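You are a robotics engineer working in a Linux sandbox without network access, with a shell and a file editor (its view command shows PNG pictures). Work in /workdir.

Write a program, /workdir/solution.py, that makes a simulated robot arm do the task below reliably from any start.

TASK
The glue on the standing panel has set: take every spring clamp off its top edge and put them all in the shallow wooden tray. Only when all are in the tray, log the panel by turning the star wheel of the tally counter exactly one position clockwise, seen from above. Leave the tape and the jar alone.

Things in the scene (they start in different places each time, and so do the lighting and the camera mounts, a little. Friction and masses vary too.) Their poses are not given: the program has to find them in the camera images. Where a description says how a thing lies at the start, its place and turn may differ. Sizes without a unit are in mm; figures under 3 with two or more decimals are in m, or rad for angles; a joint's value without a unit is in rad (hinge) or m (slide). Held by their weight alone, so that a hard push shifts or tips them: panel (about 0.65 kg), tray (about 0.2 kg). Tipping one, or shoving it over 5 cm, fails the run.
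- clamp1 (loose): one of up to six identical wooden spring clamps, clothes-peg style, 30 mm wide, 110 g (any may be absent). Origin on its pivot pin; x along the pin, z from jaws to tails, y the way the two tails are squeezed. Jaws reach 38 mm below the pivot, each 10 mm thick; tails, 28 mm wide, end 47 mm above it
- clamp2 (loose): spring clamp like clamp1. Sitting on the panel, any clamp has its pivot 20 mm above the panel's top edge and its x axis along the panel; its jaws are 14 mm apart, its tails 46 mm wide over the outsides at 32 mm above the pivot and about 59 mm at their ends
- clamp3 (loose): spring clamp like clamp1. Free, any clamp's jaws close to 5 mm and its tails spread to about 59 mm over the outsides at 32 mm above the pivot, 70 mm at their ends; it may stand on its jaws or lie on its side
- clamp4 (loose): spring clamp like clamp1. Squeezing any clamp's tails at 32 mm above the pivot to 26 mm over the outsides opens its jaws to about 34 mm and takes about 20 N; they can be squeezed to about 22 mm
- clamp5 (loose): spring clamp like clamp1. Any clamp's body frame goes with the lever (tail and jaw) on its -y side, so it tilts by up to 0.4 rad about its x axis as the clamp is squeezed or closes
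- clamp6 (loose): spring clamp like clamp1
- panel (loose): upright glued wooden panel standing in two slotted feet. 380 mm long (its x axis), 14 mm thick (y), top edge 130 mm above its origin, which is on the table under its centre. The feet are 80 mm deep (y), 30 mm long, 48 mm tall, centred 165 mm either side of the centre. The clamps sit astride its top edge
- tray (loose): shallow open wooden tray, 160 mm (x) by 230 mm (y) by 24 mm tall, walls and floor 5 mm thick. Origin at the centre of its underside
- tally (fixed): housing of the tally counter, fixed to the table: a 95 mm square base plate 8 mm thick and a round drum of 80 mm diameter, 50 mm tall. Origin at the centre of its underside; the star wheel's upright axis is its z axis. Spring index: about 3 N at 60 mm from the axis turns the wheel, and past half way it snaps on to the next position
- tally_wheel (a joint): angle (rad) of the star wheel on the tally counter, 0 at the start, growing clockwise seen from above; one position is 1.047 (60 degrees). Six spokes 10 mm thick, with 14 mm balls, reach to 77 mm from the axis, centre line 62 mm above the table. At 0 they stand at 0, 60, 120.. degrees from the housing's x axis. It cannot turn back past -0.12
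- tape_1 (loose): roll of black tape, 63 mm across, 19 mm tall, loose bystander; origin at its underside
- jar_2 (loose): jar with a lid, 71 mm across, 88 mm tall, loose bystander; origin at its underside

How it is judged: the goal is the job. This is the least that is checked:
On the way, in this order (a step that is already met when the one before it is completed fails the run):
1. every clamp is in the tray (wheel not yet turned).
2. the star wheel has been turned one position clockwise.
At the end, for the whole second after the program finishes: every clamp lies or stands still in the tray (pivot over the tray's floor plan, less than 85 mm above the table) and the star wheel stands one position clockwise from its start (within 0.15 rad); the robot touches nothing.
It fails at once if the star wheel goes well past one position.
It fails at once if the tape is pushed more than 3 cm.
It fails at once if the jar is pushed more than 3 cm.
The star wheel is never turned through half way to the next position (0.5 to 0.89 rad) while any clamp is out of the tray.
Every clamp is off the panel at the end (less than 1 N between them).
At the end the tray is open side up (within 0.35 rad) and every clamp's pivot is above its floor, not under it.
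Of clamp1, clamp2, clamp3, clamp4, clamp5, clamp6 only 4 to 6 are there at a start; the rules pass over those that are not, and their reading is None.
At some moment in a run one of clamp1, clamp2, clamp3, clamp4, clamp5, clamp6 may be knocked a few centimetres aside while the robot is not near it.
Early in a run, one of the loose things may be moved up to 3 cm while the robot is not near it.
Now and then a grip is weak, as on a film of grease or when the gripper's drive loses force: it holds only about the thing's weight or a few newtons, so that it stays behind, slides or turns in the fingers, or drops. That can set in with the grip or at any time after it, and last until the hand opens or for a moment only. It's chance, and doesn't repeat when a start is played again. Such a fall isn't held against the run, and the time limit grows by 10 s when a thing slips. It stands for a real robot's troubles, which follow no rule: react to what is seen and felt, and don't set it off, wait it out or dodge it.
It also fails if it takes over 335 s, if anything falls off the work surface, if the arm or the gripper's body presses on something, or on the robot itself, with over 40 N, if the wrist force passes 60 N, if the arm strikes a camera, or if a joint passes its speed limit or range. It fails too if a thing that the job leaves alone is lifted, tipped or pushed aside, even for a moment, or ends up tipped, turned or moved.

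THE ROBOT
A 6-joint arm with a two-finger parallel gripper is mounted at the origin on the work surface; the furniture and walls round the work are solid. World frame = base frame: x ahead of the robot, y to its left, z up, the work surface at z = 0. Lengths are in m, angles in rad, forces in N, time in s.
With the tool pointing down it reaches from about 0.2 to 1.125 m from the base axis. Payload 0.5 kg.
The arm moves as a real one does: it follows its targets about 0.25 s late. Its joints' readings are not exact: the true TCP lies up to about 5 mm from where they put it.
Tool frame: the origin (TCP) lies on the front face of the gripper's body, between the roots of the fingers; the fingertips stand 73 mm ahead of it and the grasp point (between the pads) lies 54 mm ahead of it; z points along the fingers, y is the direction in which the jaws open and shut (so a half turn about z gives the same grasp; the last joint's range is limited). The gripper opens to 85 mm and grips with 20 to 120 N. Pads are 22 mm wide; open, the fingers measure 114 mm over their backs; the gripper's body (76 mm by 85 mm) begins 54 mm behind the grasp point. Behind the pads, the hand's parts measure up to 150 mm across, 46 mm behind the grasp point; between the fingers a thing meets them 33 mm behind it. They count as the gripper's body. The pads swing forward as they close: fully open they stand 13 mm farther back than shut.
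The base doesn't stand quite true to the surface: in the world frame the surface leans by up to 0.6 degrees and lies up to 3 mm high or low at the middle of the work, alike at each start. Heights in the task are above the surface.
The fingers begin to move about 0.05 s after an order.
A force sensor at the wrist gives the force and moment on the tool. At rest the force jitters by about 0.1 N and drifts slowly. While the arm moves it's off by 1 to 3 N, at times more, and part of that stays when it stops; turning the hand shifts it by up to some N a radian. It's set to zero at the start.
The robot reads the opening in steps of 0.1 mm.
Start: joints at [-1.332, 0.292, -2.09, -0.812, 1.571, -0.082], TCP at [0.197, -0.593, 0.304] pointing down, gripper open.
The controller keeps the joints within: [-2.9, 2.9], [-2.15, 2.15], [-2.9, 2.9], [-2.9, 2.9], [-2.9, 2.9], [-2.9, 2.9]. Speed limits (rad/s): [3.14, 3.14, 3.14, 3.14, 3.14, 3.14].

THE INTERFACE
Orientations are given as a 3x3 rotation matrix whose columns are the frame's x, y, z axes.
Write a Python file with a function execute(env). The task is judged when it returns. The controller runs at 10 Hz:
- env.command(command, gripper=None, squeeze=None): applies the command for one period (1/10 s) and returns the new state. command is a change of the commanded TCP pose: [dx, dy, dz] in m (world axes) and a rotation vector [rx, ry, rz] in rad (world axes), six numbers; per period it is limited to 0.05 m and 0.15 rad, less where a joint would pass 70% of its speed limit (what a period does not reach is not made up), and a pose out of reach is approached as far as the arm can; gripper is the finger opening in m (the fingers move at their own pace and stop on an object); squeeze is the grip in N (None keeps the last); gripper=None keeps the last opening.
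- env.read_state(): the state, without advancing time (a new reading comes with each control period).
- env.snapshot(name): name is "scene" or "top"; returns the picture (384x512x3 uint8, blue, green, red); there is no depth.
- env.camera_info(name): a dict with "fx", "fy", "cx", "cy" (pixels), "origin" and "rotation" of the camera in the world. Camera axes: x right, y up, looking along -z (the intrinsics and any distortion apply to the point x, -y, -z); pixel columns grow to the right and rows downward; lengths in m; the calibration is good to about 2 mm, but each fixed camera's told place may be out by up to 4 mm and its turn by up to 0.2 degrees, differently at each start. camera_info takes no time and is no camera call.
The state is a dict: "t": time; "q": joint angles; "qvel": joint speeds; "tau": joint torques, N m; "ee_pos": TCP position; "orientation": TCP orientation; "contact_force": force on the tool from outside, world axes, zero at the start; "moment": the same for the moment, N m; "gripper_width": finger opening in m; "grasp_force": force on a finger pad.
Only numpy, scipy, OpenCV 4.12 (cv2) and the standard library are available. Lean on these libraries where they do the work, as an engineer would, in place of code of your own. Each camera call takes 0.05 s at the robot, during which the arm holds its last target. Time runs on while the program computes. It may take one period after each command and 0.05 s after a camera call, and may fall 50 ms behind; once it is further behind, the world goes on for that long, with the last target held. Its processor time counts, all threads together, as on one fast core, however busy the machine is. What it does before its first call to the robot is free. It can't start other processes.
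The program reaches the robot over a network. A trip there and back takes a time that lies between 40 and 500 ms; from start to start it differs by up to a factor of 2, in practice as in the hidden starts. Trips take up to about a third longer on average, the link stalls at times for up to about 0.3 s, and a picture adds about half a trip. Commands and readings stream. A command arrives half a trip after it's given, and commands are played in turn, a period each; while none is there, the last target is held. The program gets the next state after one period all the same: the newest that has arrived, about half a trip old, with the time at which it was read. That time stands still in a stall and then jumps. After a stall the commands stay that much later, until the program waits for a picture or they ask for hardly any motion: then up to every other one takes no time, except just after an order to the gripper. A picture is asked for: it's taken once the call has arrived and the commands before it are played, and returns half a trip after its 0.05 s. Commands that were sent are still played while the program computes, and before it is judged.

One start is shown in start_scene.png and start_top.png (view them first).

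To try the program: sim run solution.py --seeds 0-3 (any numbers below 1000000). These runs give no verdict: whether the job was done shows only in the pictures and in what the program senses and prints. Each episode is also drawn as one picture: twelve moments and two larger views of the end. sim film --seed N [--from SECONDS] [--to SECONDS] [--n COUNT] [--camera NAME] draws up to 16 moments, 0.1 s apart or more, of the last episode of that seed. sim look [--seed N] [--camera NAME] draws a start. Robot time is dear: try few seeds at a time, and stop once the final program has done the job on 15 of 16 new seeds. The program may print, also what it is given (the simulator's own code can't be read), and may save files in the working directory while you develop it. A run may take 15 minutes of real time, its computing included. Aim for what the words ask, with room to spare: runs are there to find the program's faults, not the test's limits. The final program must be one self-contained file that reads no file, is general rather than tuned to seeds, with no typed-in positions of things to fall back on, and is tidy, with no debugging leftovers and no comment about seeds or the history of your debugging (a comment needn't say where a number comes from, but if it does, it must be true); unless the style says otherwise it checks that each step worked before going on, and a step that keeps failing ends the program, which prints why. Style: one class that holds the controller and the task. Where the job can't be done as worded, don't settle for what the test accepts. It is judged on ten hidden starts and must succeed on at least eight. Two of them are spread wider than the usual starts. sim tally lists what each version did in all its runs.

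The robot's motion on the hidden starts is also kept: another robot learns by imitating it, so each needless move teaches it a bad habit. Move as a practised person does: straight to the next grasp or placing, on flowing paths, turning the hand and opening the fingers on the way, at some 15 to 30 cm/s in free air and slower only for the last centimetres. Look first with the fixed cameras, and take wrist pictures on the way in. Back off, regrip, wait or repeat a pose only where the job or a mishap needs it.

View /workdir/start_scene.png

View /workdir/start_top.png

```bash
cd /workdir; ls -la; sim --help; sim run --help; sim look --help; sim film --help; nproc; python3 -c "import cv2,scipy,numpy;print(cv2.__version__,scipy.__version__,numpy.__version__)"
```

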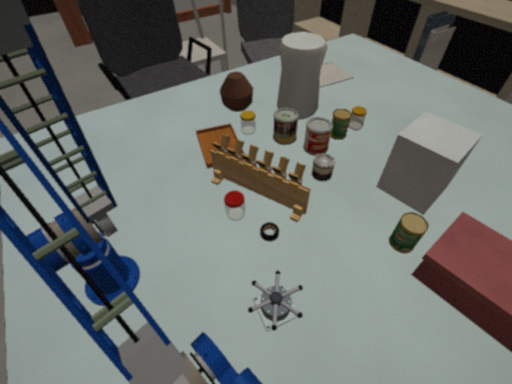

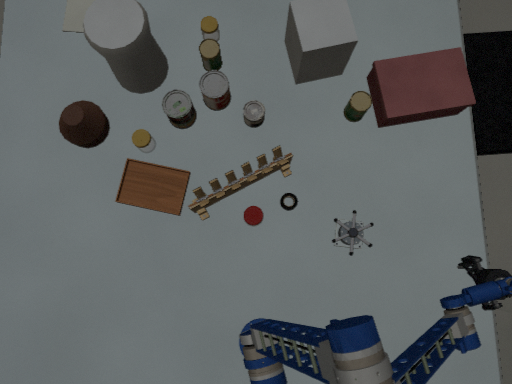

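```text
total 572
drwxr-xr-x  3 agent agent   4096 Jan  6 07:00 .
drwxr-xr-x 23 root  root    4096 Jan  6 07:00 ..
drwxr-xr-x  2 agent agent   4096 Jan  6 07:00 pics
-rw-r--r--  1 agent agent 314806 Jan  1  1970 start_scene.png
-rw-r--r--  1 agent agent 257355 Jan  1  1970 start_top.png
usage: sim [-h] {run,look,film,tally} ...

positional arguments:
  {run,look,film,tally}

options:
  -h, --help            show this help message and exit
usage: sim run [-h] [--seeds SEEDS] [--film] program

positional arguments:
  program

options:
  -h, --help     show this help message and exit
  --seeds SEEDS
  --film
usage: sim look [-h] [--seed SEED] [--camera CAMERA]

options:
  -h, --help       show this help message and exit
  --seed SEED
  --camera CAMERA
usage: sim film [-h] [--seed SEED] [--from START] [--to STOP] [--n N]
                [--camera CAMERA]

options:
  -h, --help       show this help message and exit
  --seed SEED
  --from START
  --to STOP
  --n N
  --camera CAMERA
4
4.12.0 1.16.1 2.3.5
```

```bash
cd /workdir; ls pics; sim tally; for s in 0 1 2 3; do sim look --seed $s; done; ls -la pics; python3 -c "
import cv2
a=cv2.imread('start_scene.png');b=cv2.imread('start_top.png')
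print(a.shape)
a=cv2.resize(a[100:240,180:340],None,fx=6,fy=6,interpolation=cv2.INTER_CUBIC);b=cv2.resize(b[120:260,105:325],None,fx=6,fy=6,interpolation=cv2.INTER_CUBIC)
cv2.imwrite('/tmp/a.png',a);cv2.imwrite('/tmp/b.png',b)"
```

View /tmp/a.png

View /tmp/b.png

```text
no runs yet
picture: /workdir/pics/look_1.png
picture: /workdir/pics/look_2.png
picture: /workdir/pics/look_3.png
picture: /workdir/pics/look_4.png
total 1248
drwxr-xr-x 2 agent agent   4096 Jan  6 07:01 .
drwxr-xr-x 3 agent agent   4096 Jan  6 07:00 ..
-rw-r--r-- 1 agent agent 309661 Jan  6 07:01 look_1.png
-rw-r--r-- 1 agent agent 316599 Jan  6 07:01 look_2.png
-rw-r--r-- 1 agent agent 315812 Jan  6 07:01 look_3.png
-rw-r--r-- 1 agent agent 316028 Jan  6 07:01 look_4.png
(384, 512, 3)
```

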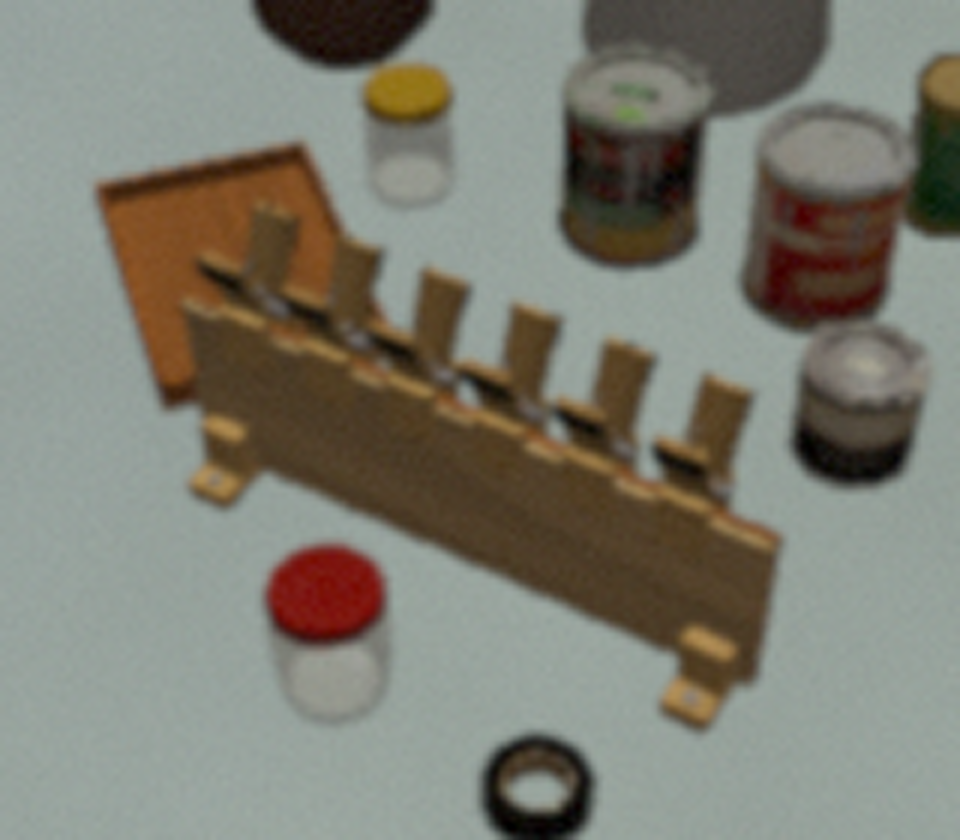

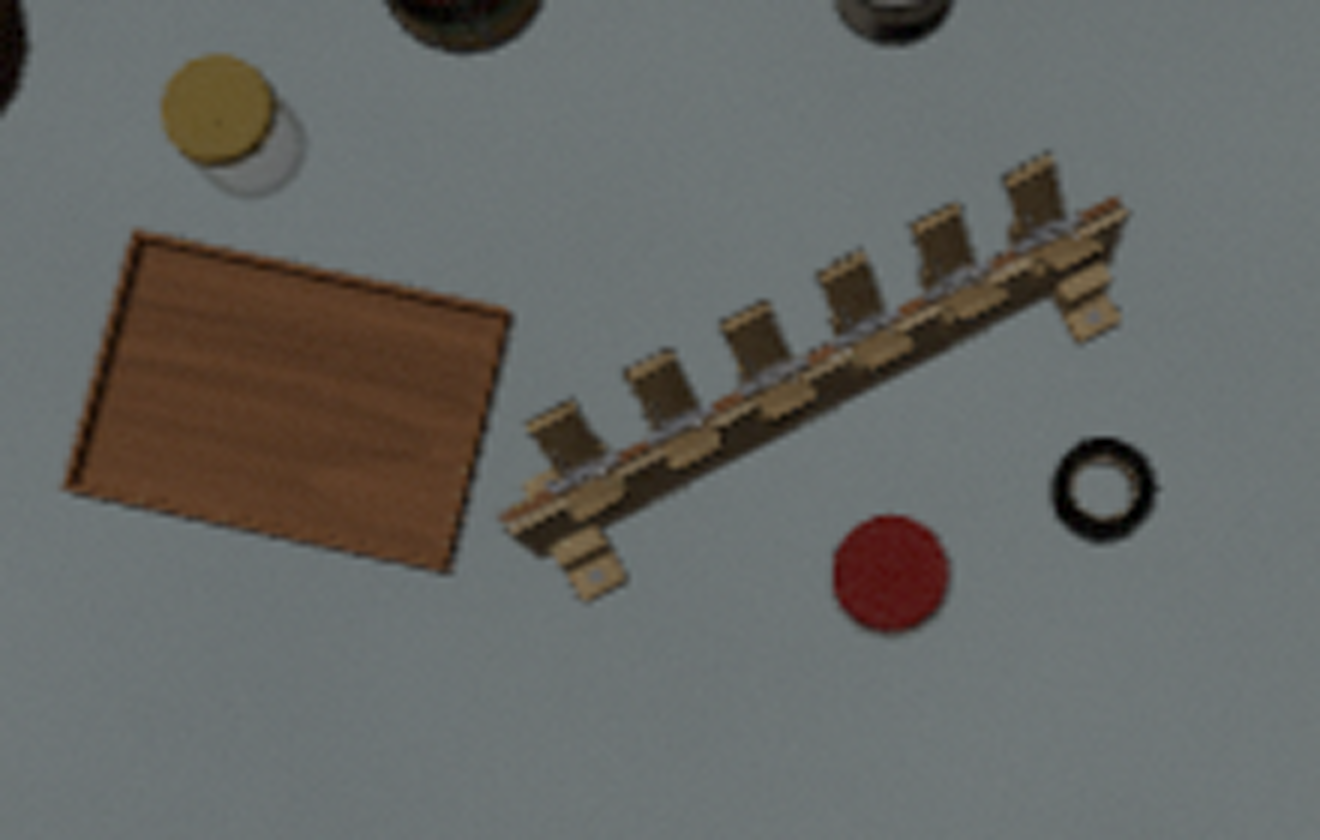

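```bash
cd /workdir; mkdir -p data; cat > cap.py <<'E'
import pickle, time, numpy as np, os
def execute(env):
    d={}
    d['state']=env.read_state()
    for n in ('top','scene'):
        d[n]=[env.snapshot(n) for i in range(2)]
        d[n+'_info']=env.camera_info(n)
    k=len([f for f in os.listdir('/workdir/data') if f.startswith('cap')])
    d['end']=env.read_state()
    import hashlib
    h=hashlib.md5(repr(d['top_info']).encode()).hexdigest()[:6]
    pickle.dump(d,open('/workdir/data/cap_%s.pkl'%h,'wb'))
    print(h,d['state'],d['top_info'],d['scene_info'],d['end']['t'])
E
time sim run cap.py --seeds 0-3; ls data pics
```

```text
seed 0: ran (2.03 s)
  peaks (forces smoothed over 0.04 s; joint_speed as a share of its limit): {'wrist_N': 0.05, 'joint_speed': 0.0}
  printed:
    625717 {'t': 0.0, 'q': array([-1.33179956,  0.29268161, -2.09173898, -0.81106454,  1.57080228,
           -0.08181483]), 'qvel': array([ 0.00021579,  0.00025253, -0.00195777, -0.00083741, -0.00123127,
            0.00024409]), 'tau': array([-5.43527358e-02, -2.26151208e+01,  9.23671614e+00, -1.79092108e+00,
           -1.04239431e-02,  1.51677396e-02]), 'ee_pos': array([ 0.19693885, -0.59249521,  0.30275252]), 'orientation': array([[ 3.15336086e-01, -9.48979869e-01, -6.00176734e-04],
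           [-9.48976631e-01, -3.15336584e-01,  2.48838016e-03],
           [-2.55068036e-03, -2.15122363e-04, -9.99996724e-01]]), 'contact_force': array([0., 0., 0.]), 'moment': array([-3.81250857e-05, -5.36432136e-04,  3.24493378e-04]), 'grasp_force': 0.0, 'gripper_width': 0.085371} {'fx': 404.0649623109304, 'fy': 404.0649623109304, 'cx': 256.1974248138291, 'cy': 193.3725701592835, 'origin': array([0.2864802 , 0.01532076, 1.40713081]), 'rotation': array([[ 0.00403364,  0.98606053, -0.16633808],
           [-0.99998459,  0.00334282, -0.00443286],
           [-0.00381503,  0.1663534 ,  0.98605882]])} {'fx': 294.18683224109975, 'fy': 294.18683224109975, 'cx': 257.1899561806497, 'cy': 188.3226831930702, 'origin': array([ 0.15277428, -0.58035526,  0.78815334]), 'rotation': array([[ 0.85672397,  0.38391932, -0.34442706],
           [-0.51523586,  0.60650838, -0.60554075],
           [-0.02358089,  0.69624244,  0.71741927]])} 0.6917
seed 1: ran (2.2 s)
  peaks (forces smoothed over 0.04 s; joint_speed as a share of its limit): {'wrist_N': 0.05, 'joint_speed': 0.0}
  printed:
    0be673 {'t': 0.0, 'q': array([-1.33179252,  0.29268807, -2.09174881, -0.81107155,  1.57080427,
           -0.08179621]), 'qvel': array([-0.00028671,  0.00060675, -0.00185059, -0.00056523,  0.00016703,
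            0.00087813]), 'tau': array([ -0.04611736, -22.66492006,   9.25551213,  -1.78528125,
             0.0315417 ,   0.03534216]), 'ee_pos': array([ 0.19694252, -0.59249057,  0.30274499]), 'orientation': array([[ 3.15325085e-01, -9.48983525e-01, -6.00454857e-04],
           [-9.48980262e-01, -3.15325582e-01,  2.49784953e-03],
           [-2.55975682e-03, -2.17814807e-04, -9.99996700e-01]]), 'contact_force': array([0., 0., 0.]), 'moment': array([0.00621755, 0.0041448 , 0.00234284]), 'grasp_force': 0.0, 'gripper_width': 0.085371} {'fx': 404.0649623109304, 'fy': 404.0649623109304, 'cx': 256.1974248138291, 'cy': 193.3725701592835, 'origin': array([0.28873675, 0.00389333, 1.40416943]), 'rotation': array([[-1.92144133e-02,  9.89697819e-01, -1.41876828e-01],
           [-9.99814950e-01, -1.91525195e-02,  1.80192101e-03],
           [-9.33941423e-04,  1.41885197e-01,  9.89882679e-01]])} {'fx': 294.18683224109975, 'fy': 294.18683224109975, 'cx': 257.1899561806497, 'cy': 188.3226831930702, 'origin': array([ 0.1680694 , -0.56258345,  0.79288338]), 'rotation': array([[ 0.85552543,  0.37083005, -0.36133268],
           [-0.51775113,  0.60846902, -0.60141435],
           [-0.00316277,  0.70160568,  0.7125584 ]])} 0.8417
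seed 2: ran (2.12 s)
  peaks (forces smoothed over 0.04 s; joint_speed as a share of its limit): {'wrist_N': 0.05, 'joint_speed': 0.0}
  printed:
    605d10 {'t': 0.0, 'q': array([-1.33178304,  0.29268831, -2.09174428, -0.8110652 ,  1.57079661,
           -0.08179055]), 'qvel': array([-0.00037733,  0.00015307, -0.00076799, -0.00027281, -0.00018507,
           -0.00029022]), 'tau': array([-5.42163082e-02, -2.26983957e+01,  9.23523203e+00, -1.79167816e+00,
           -6.97800043e-03, -2.73788312e-02]), 'ee_pos': array([ 0.1969474, -0.5924902,  0.302746 ]), 'orientation': array([[ 3.15328718e-01, -9.48982313e-01, -6.08412128e-04],
           [-9.48979048e-01, -3.15329235e-01,  2.49803610e-03],
           [-2.56244220e-03, -2.10332158e-04, -9.99996695e-01]]), 'contact_force': array([0., 0., 0.]), 'moment': array([-9.54465003e-05,  9.03274683e-04,  6.81153524e-04]), 'grasp_force': 0.0, 'gripper_width': 0.085371} {'fx': 404.0649623109304, 'fy': 404.0649623109304, 'cx': 256.1974248138291, 'cy': 193.3725701592835, 'origin': array([ 0.27319396, -0.00283946,  1.4307269 ]), 'rotation': array([[-0.0287718 ,  0.98652127, -0.16108374],
           [-0.99949868, -0.03052332, -0.00840881],
           [-0.01321228,  0.16076105,  0.98690492]])} {'fx': 294.18683224109975, 'fy': 294.18683224109975, 'cx': 257.1899561806497, 'cy': 188.3226831930702, 'origin': array([ 0.14872582, -0.5823321 ,  0.79870708]), 'rotation': array([[ 0.86183896,  0.36425527, -0.35291883],
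           [-0.507175  ,  0.62262067, -0.59591696],
           [ 0.00266866,  0.69257606,  0.72133992]])} 0.7667
seed 3: ran (2.21 s)
  peaks (forces smoothed over 0.04 s; joint_speed as a share of its limit): {'wrist_N': 0.05, 'joint_speed': 0.0}
  printed:
    fe2804 {'t': 0.0, 'q': array([-1.33178987,  0.29268704, -2.09175131, -0.811066  ,  1.57081375,
           -0.08179992]), 'qvel': array([-0.00049699,  0.00084172, -0.00115056, -0.00012816, -0.00076892,
           -0.00011958]), 'tau': array([-8.60015116e-02, -2.27546381e+01,  9.22667640e+00, -1.74907208e+00,
            1.09427801e-02, -5.46902437e-03]), 'ee_pos': array([ 0.19694489, -0.59248778,  0.30274366]), 'orientation': array([[ 3.15331117e-01, -9.48981525e-01, -5.92916589e-04],
           [-9.48978241e-01, -3.15331592e-01,  2.50692391e-03],
           [-2.56598981e-03, -2.27846177e-04, -9.99996682e-01]]), 'contact_force': array([0., 0., 0.]), 'moment': array([-0.00489473,  0.00076665,  0.00373138]), 'grasp_force': 0.0, 'gripper_width': 0.085371} {'fx': 404.0649623109304, 'fy': 404.0649623109304, 'cx': 256.1974248138291, 'cy': 193.3725701592835, 'origin': array([ 0.28868772, -0.00336133,  1.42609817]), 'rotation': array([[-0.01243879,  0.98874018, -0.14912458],
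           [-0.99985183, -0.01407355, -0.0099121 ],
           [-0.01189921,  0.14897919,  0.98876873]])} {'fx': 294.18683224109975, 'fy': 294.18683224109975, 'cx': 257.1899561806497, 'cy': 188.3226831930702, 'origin': array([ 0.15761842, -0.57113344,  0.80291628]), 'rotation': array([[ 0.87996514,  0.32696807, -0.34460592],
           [-0.47469448,  0.6328339 , -0.61170778],
           [ 0.0180694 ,  0.70186405,  0.7120817 ]])} 0.85
4 run
data:
cap_0be673.pkl
cap_605d10.pkl
cap_625717.pkl
cap_fe2804.pkl

pics:
look_1.png
look_2.png
look_3.png
look_4.png

real	0m9.097s
user	0m0.039s
sys	0m0.008s
```

```bash
cd /workdir; sim run cap.py --seeds 4-19 | grep -E "^seed|^    [0-9a-f]{6} " | cut -c1-20 | paste - - > /tmp/map; cat /tmp/map
python3 - <<'E'
import re,os
m={0:'625717',1:'0be673',2:'605d10',3:'fe2804'}
for l in open('/tmp/map'):
    r=re.match(r'seed (\d+).*\t\s+(\w{6})',l); m[int(r[1])]=r[2]
for s,h in m.items(): os.rename(f'data/cap_{h}.pkl',f'data/s{s}.pkl')
import pickle,numpy as np,cv2
D=[pickle.load(open(f'data/s{s}.pkl','rb')) for s in range(20)]
for n in('top','scene'):
  for k in range(2):
    im=np.vstack([np.hstack([D[k*10+r*4+c][n][0] if r*4+c<10 else np.zeros((384,512,3),'u1') for c in range(4)]) for r in range(3)])
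    cv2.imwrite(f'/tmp/{n}{k}.png',im)
E
```

View /tmp/top0.png

View /tmp/top1.png

View /tmp/scene0.png

```text
seed 4: ran (2.13 s)	    c704a1 {'t': 0.0
seed 5: ran (2.08 s)	    8c2f24 {'t': 0.0
seed 6: ran (1.98 s)	    aa4b1b {'t': 0.0
seed 7: ran (2.2 s)	    a6c03f {'t': 0.0
seed 8: ran (2.03 s)	    973143 {'t': 0.0
seed 9: ran (2.0 s)	    86e812 {'t': 0.0
seed 10: ran (2.14 s	    101a3e {'t': 0.0
seed 11: ran (2.02 s	    5c3b75 {'t': 0.0
seed 12: ran (2.08 s	    b49592 {'t': 0.0
seed 13: ran (2.1 s)	    d6db29 {'t': 0.0
seed 14: ran (1.92 s	    9abd1c {'t': 0.0
seed 15: ran (2.03 s	    4f707b {'t': 0.0
seed 16: ran (1.95 s	    4b82ed {'t': 0.0
seed 17: ran (1.92 s	    919279 {'t': 0.0
seed 18: ran (2.01 s	    6a696c {'t': 0.0
seed 19: ran (2.09 s	    91f47a {'t': 0.0
```

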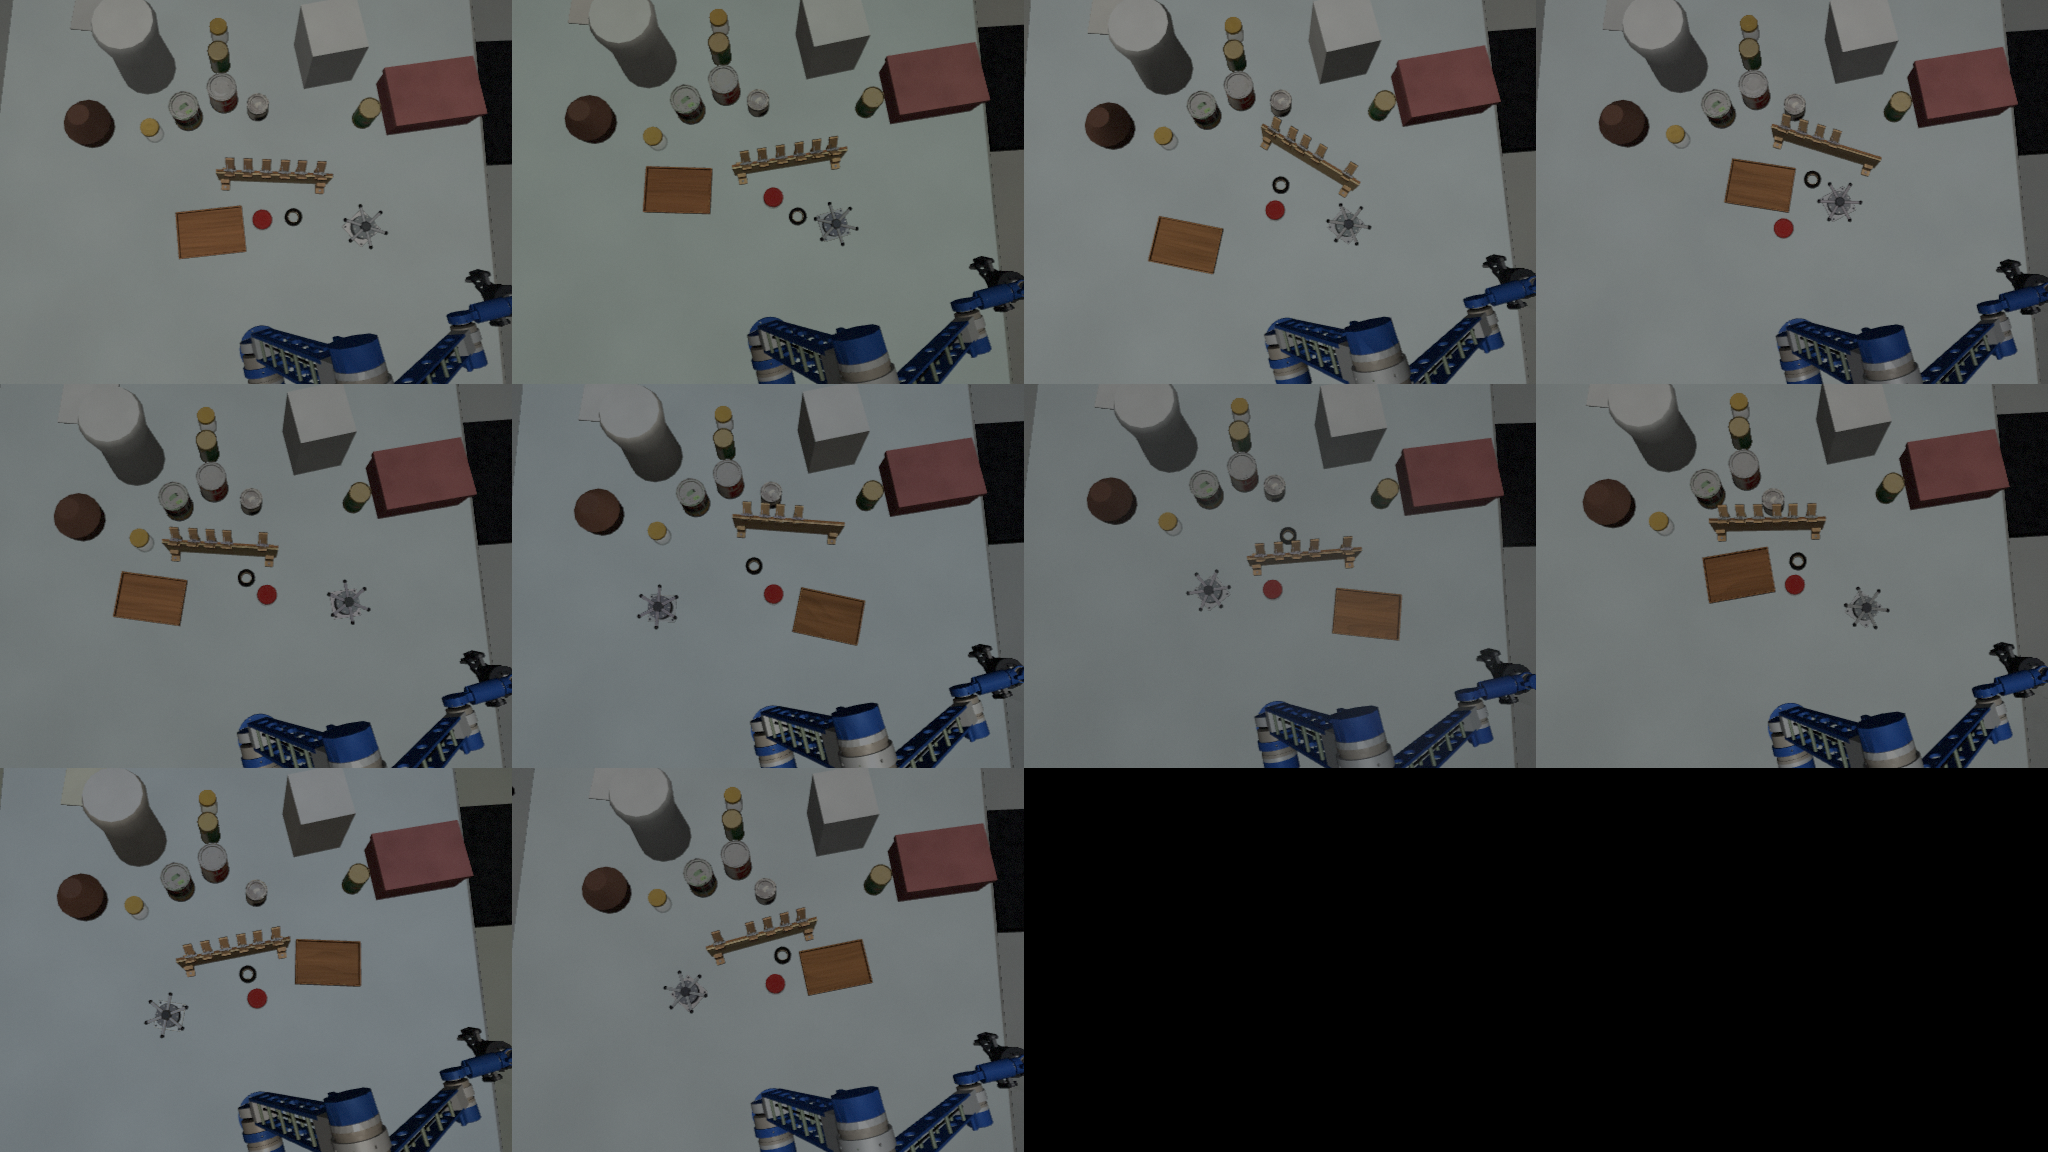

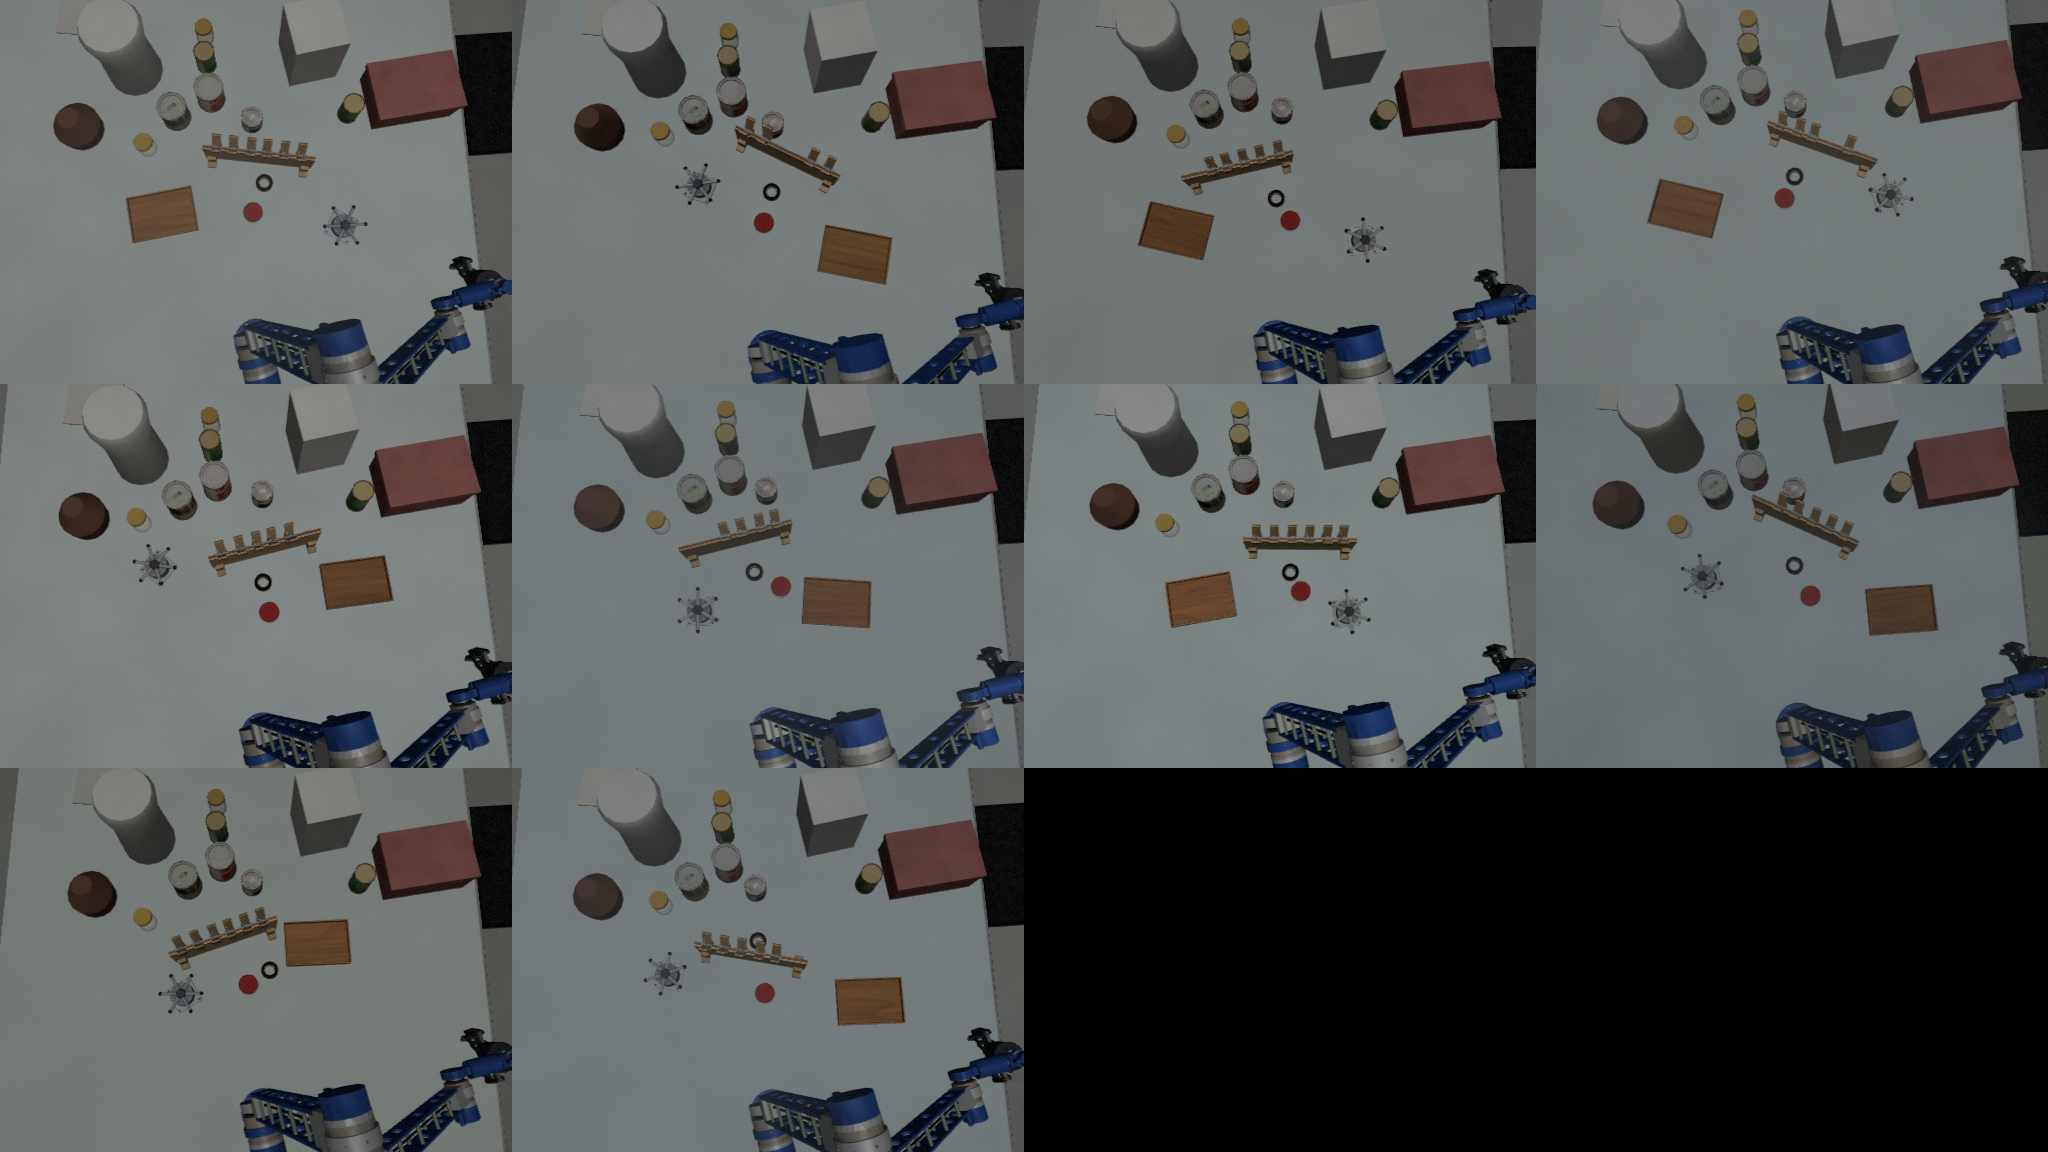

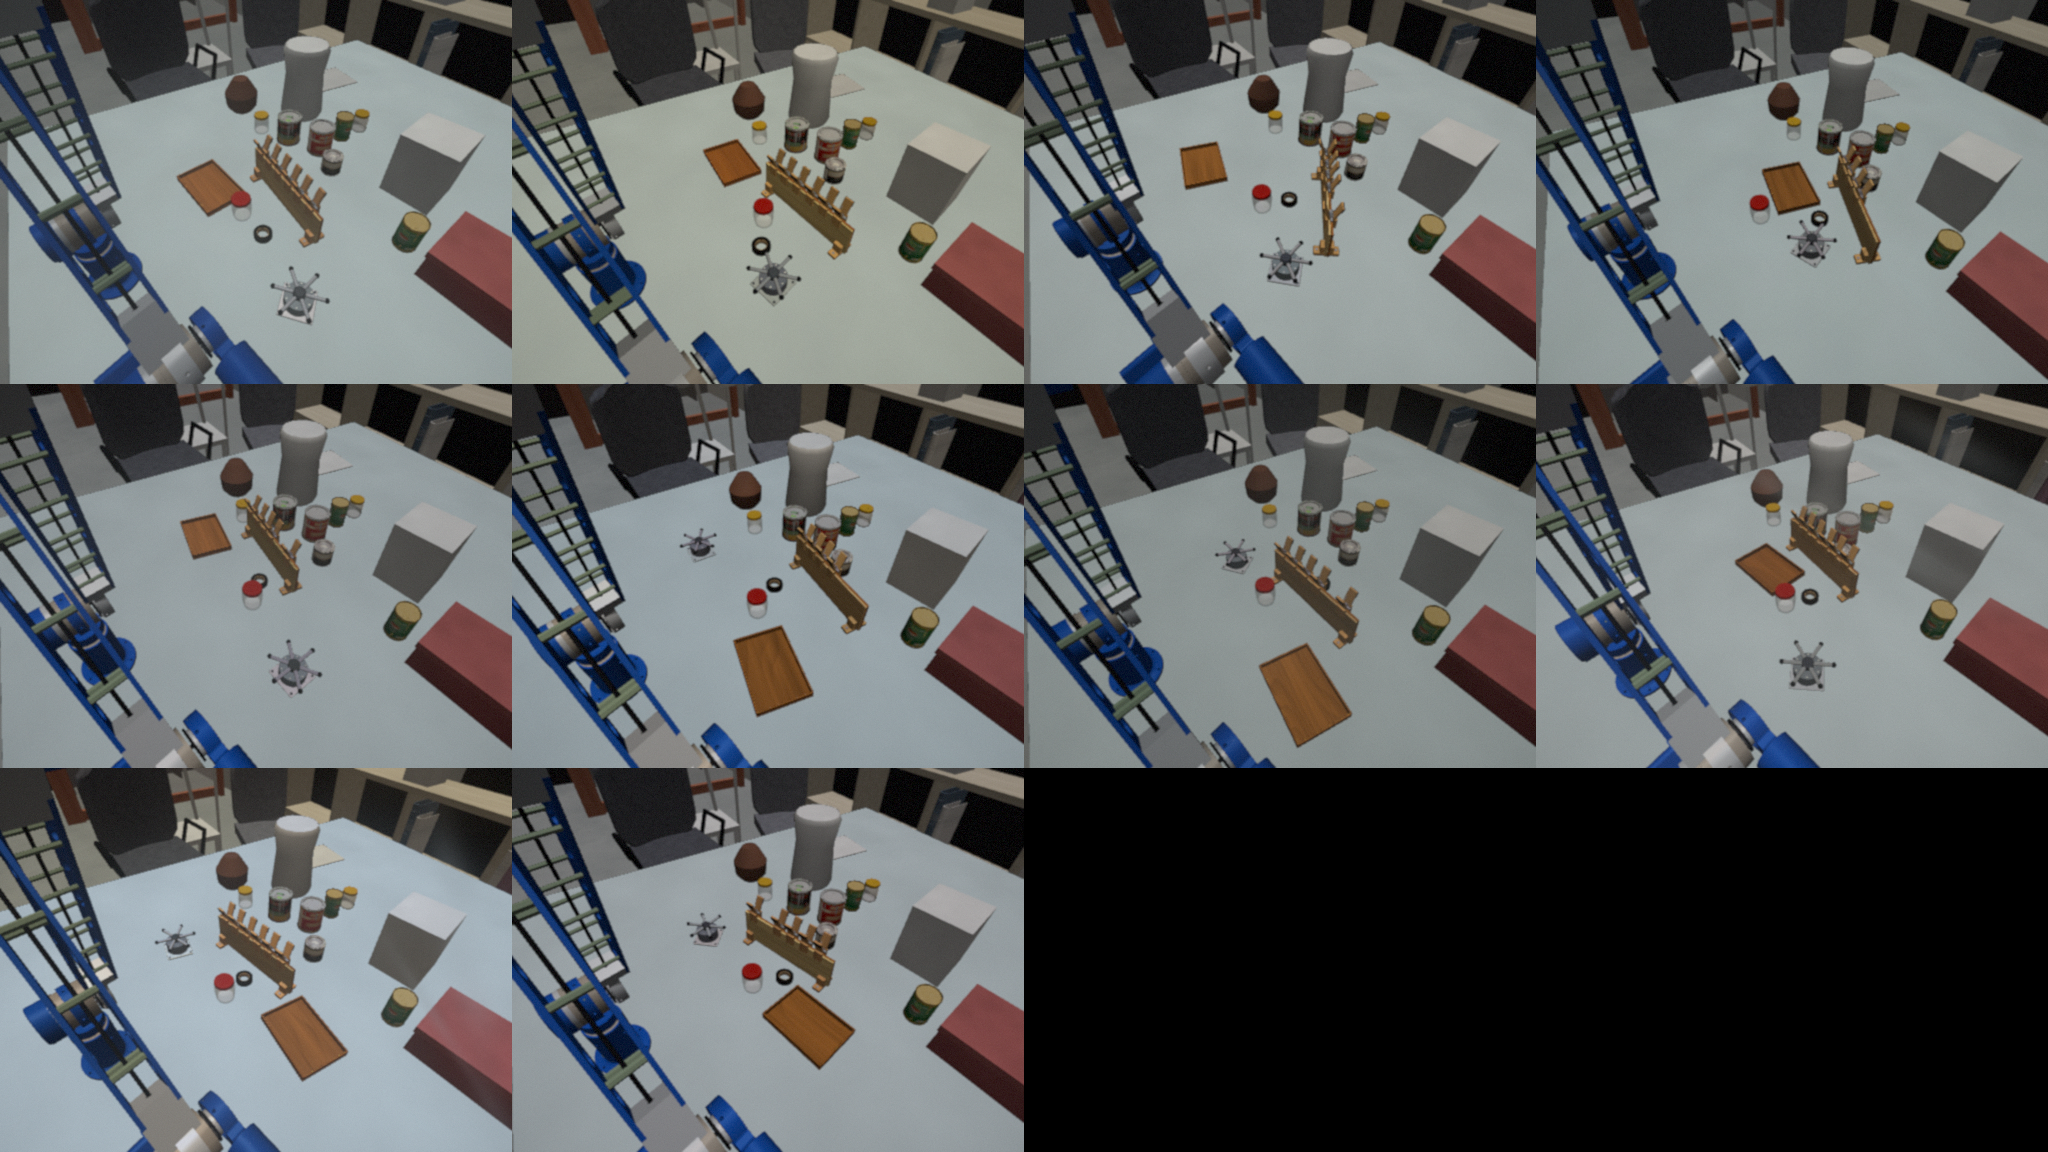

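```bash
cd /workdir; cat > u.py <<'E'
import pickle,numpy as np,cv2
def load(s): return pickle.load(open(f'/workdir/data/s{s}.pkl','rb'))
def zoom(im,x0,y0,x1,y1,f=6,g=1.6): return cv2.resize(np.clip(im[y0:y1,x0:x1]*g,0,255).astype('u1'),None,fx=f,fy=f,interpolation=cv2.INTER_CUBIC)
E
python3 - <<'E'
from u import *
d=load(0)
av=lambda d,n:np.mean(d[n],0)
print(np.std(d['top'][0].astype(float)-d['top'][1],axis=(0,1))/1.41,np.std(d['scene'][0].astype(float)-d['scene'][1],axis=(0,1))/1.41)
a=zoom(av(d,'top'),330,190,400,260,9);b=zoom(av(d,'scene'),265,260,335,330,9,1.2)
d=load(14);c=zoom(av(d,'top'),120,145,190,215,9)
d=load(2);e=zoom(av(d,'scene'),260,130,330,200,9,1.3);f=zoom(av(d,'top'),270,130,340,200,9)
d=load(3);g=zoom(av(d,'scene'),290,140,360,210,9,1.3)
cv2.imwrite('/tmp/a.png',np.vstack([np.hstack([a,b,c]),np.hstack([e,f,g])]))
rows=[]
for s in (2,6,15,17):
  d=load(s);r=[]
  for n in('top','scene'):
    im=cv2.GaussianBlur(d[n][0].astype('f4'),(0,0),0.6)[90:330,100:420]
    B,G,R=cv2.split(im);S=B+G+R+10
    r+= [np.clip((R-B)/S*600+80,0,255),np.clip((R-G)/(np.maximum(R-B,1)+5)*255,0,255)*((R-B)/S>.04)]
  rows.append(np.hstack(r))
cv2.imwrite('/tmp/b.png',cv2.resize(cv2.applyColorMap(np.vstack(rows).astype('u1'),cv2.COLORMAP_TURBO),None,fx=1.5,fy=1.5))
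E
```

View /tmp/a.png

View /tmp/b.png

```text
[1.25225002 1.30254428 1.34957102] [1.90373847 1.87609791 1.94518983]
```

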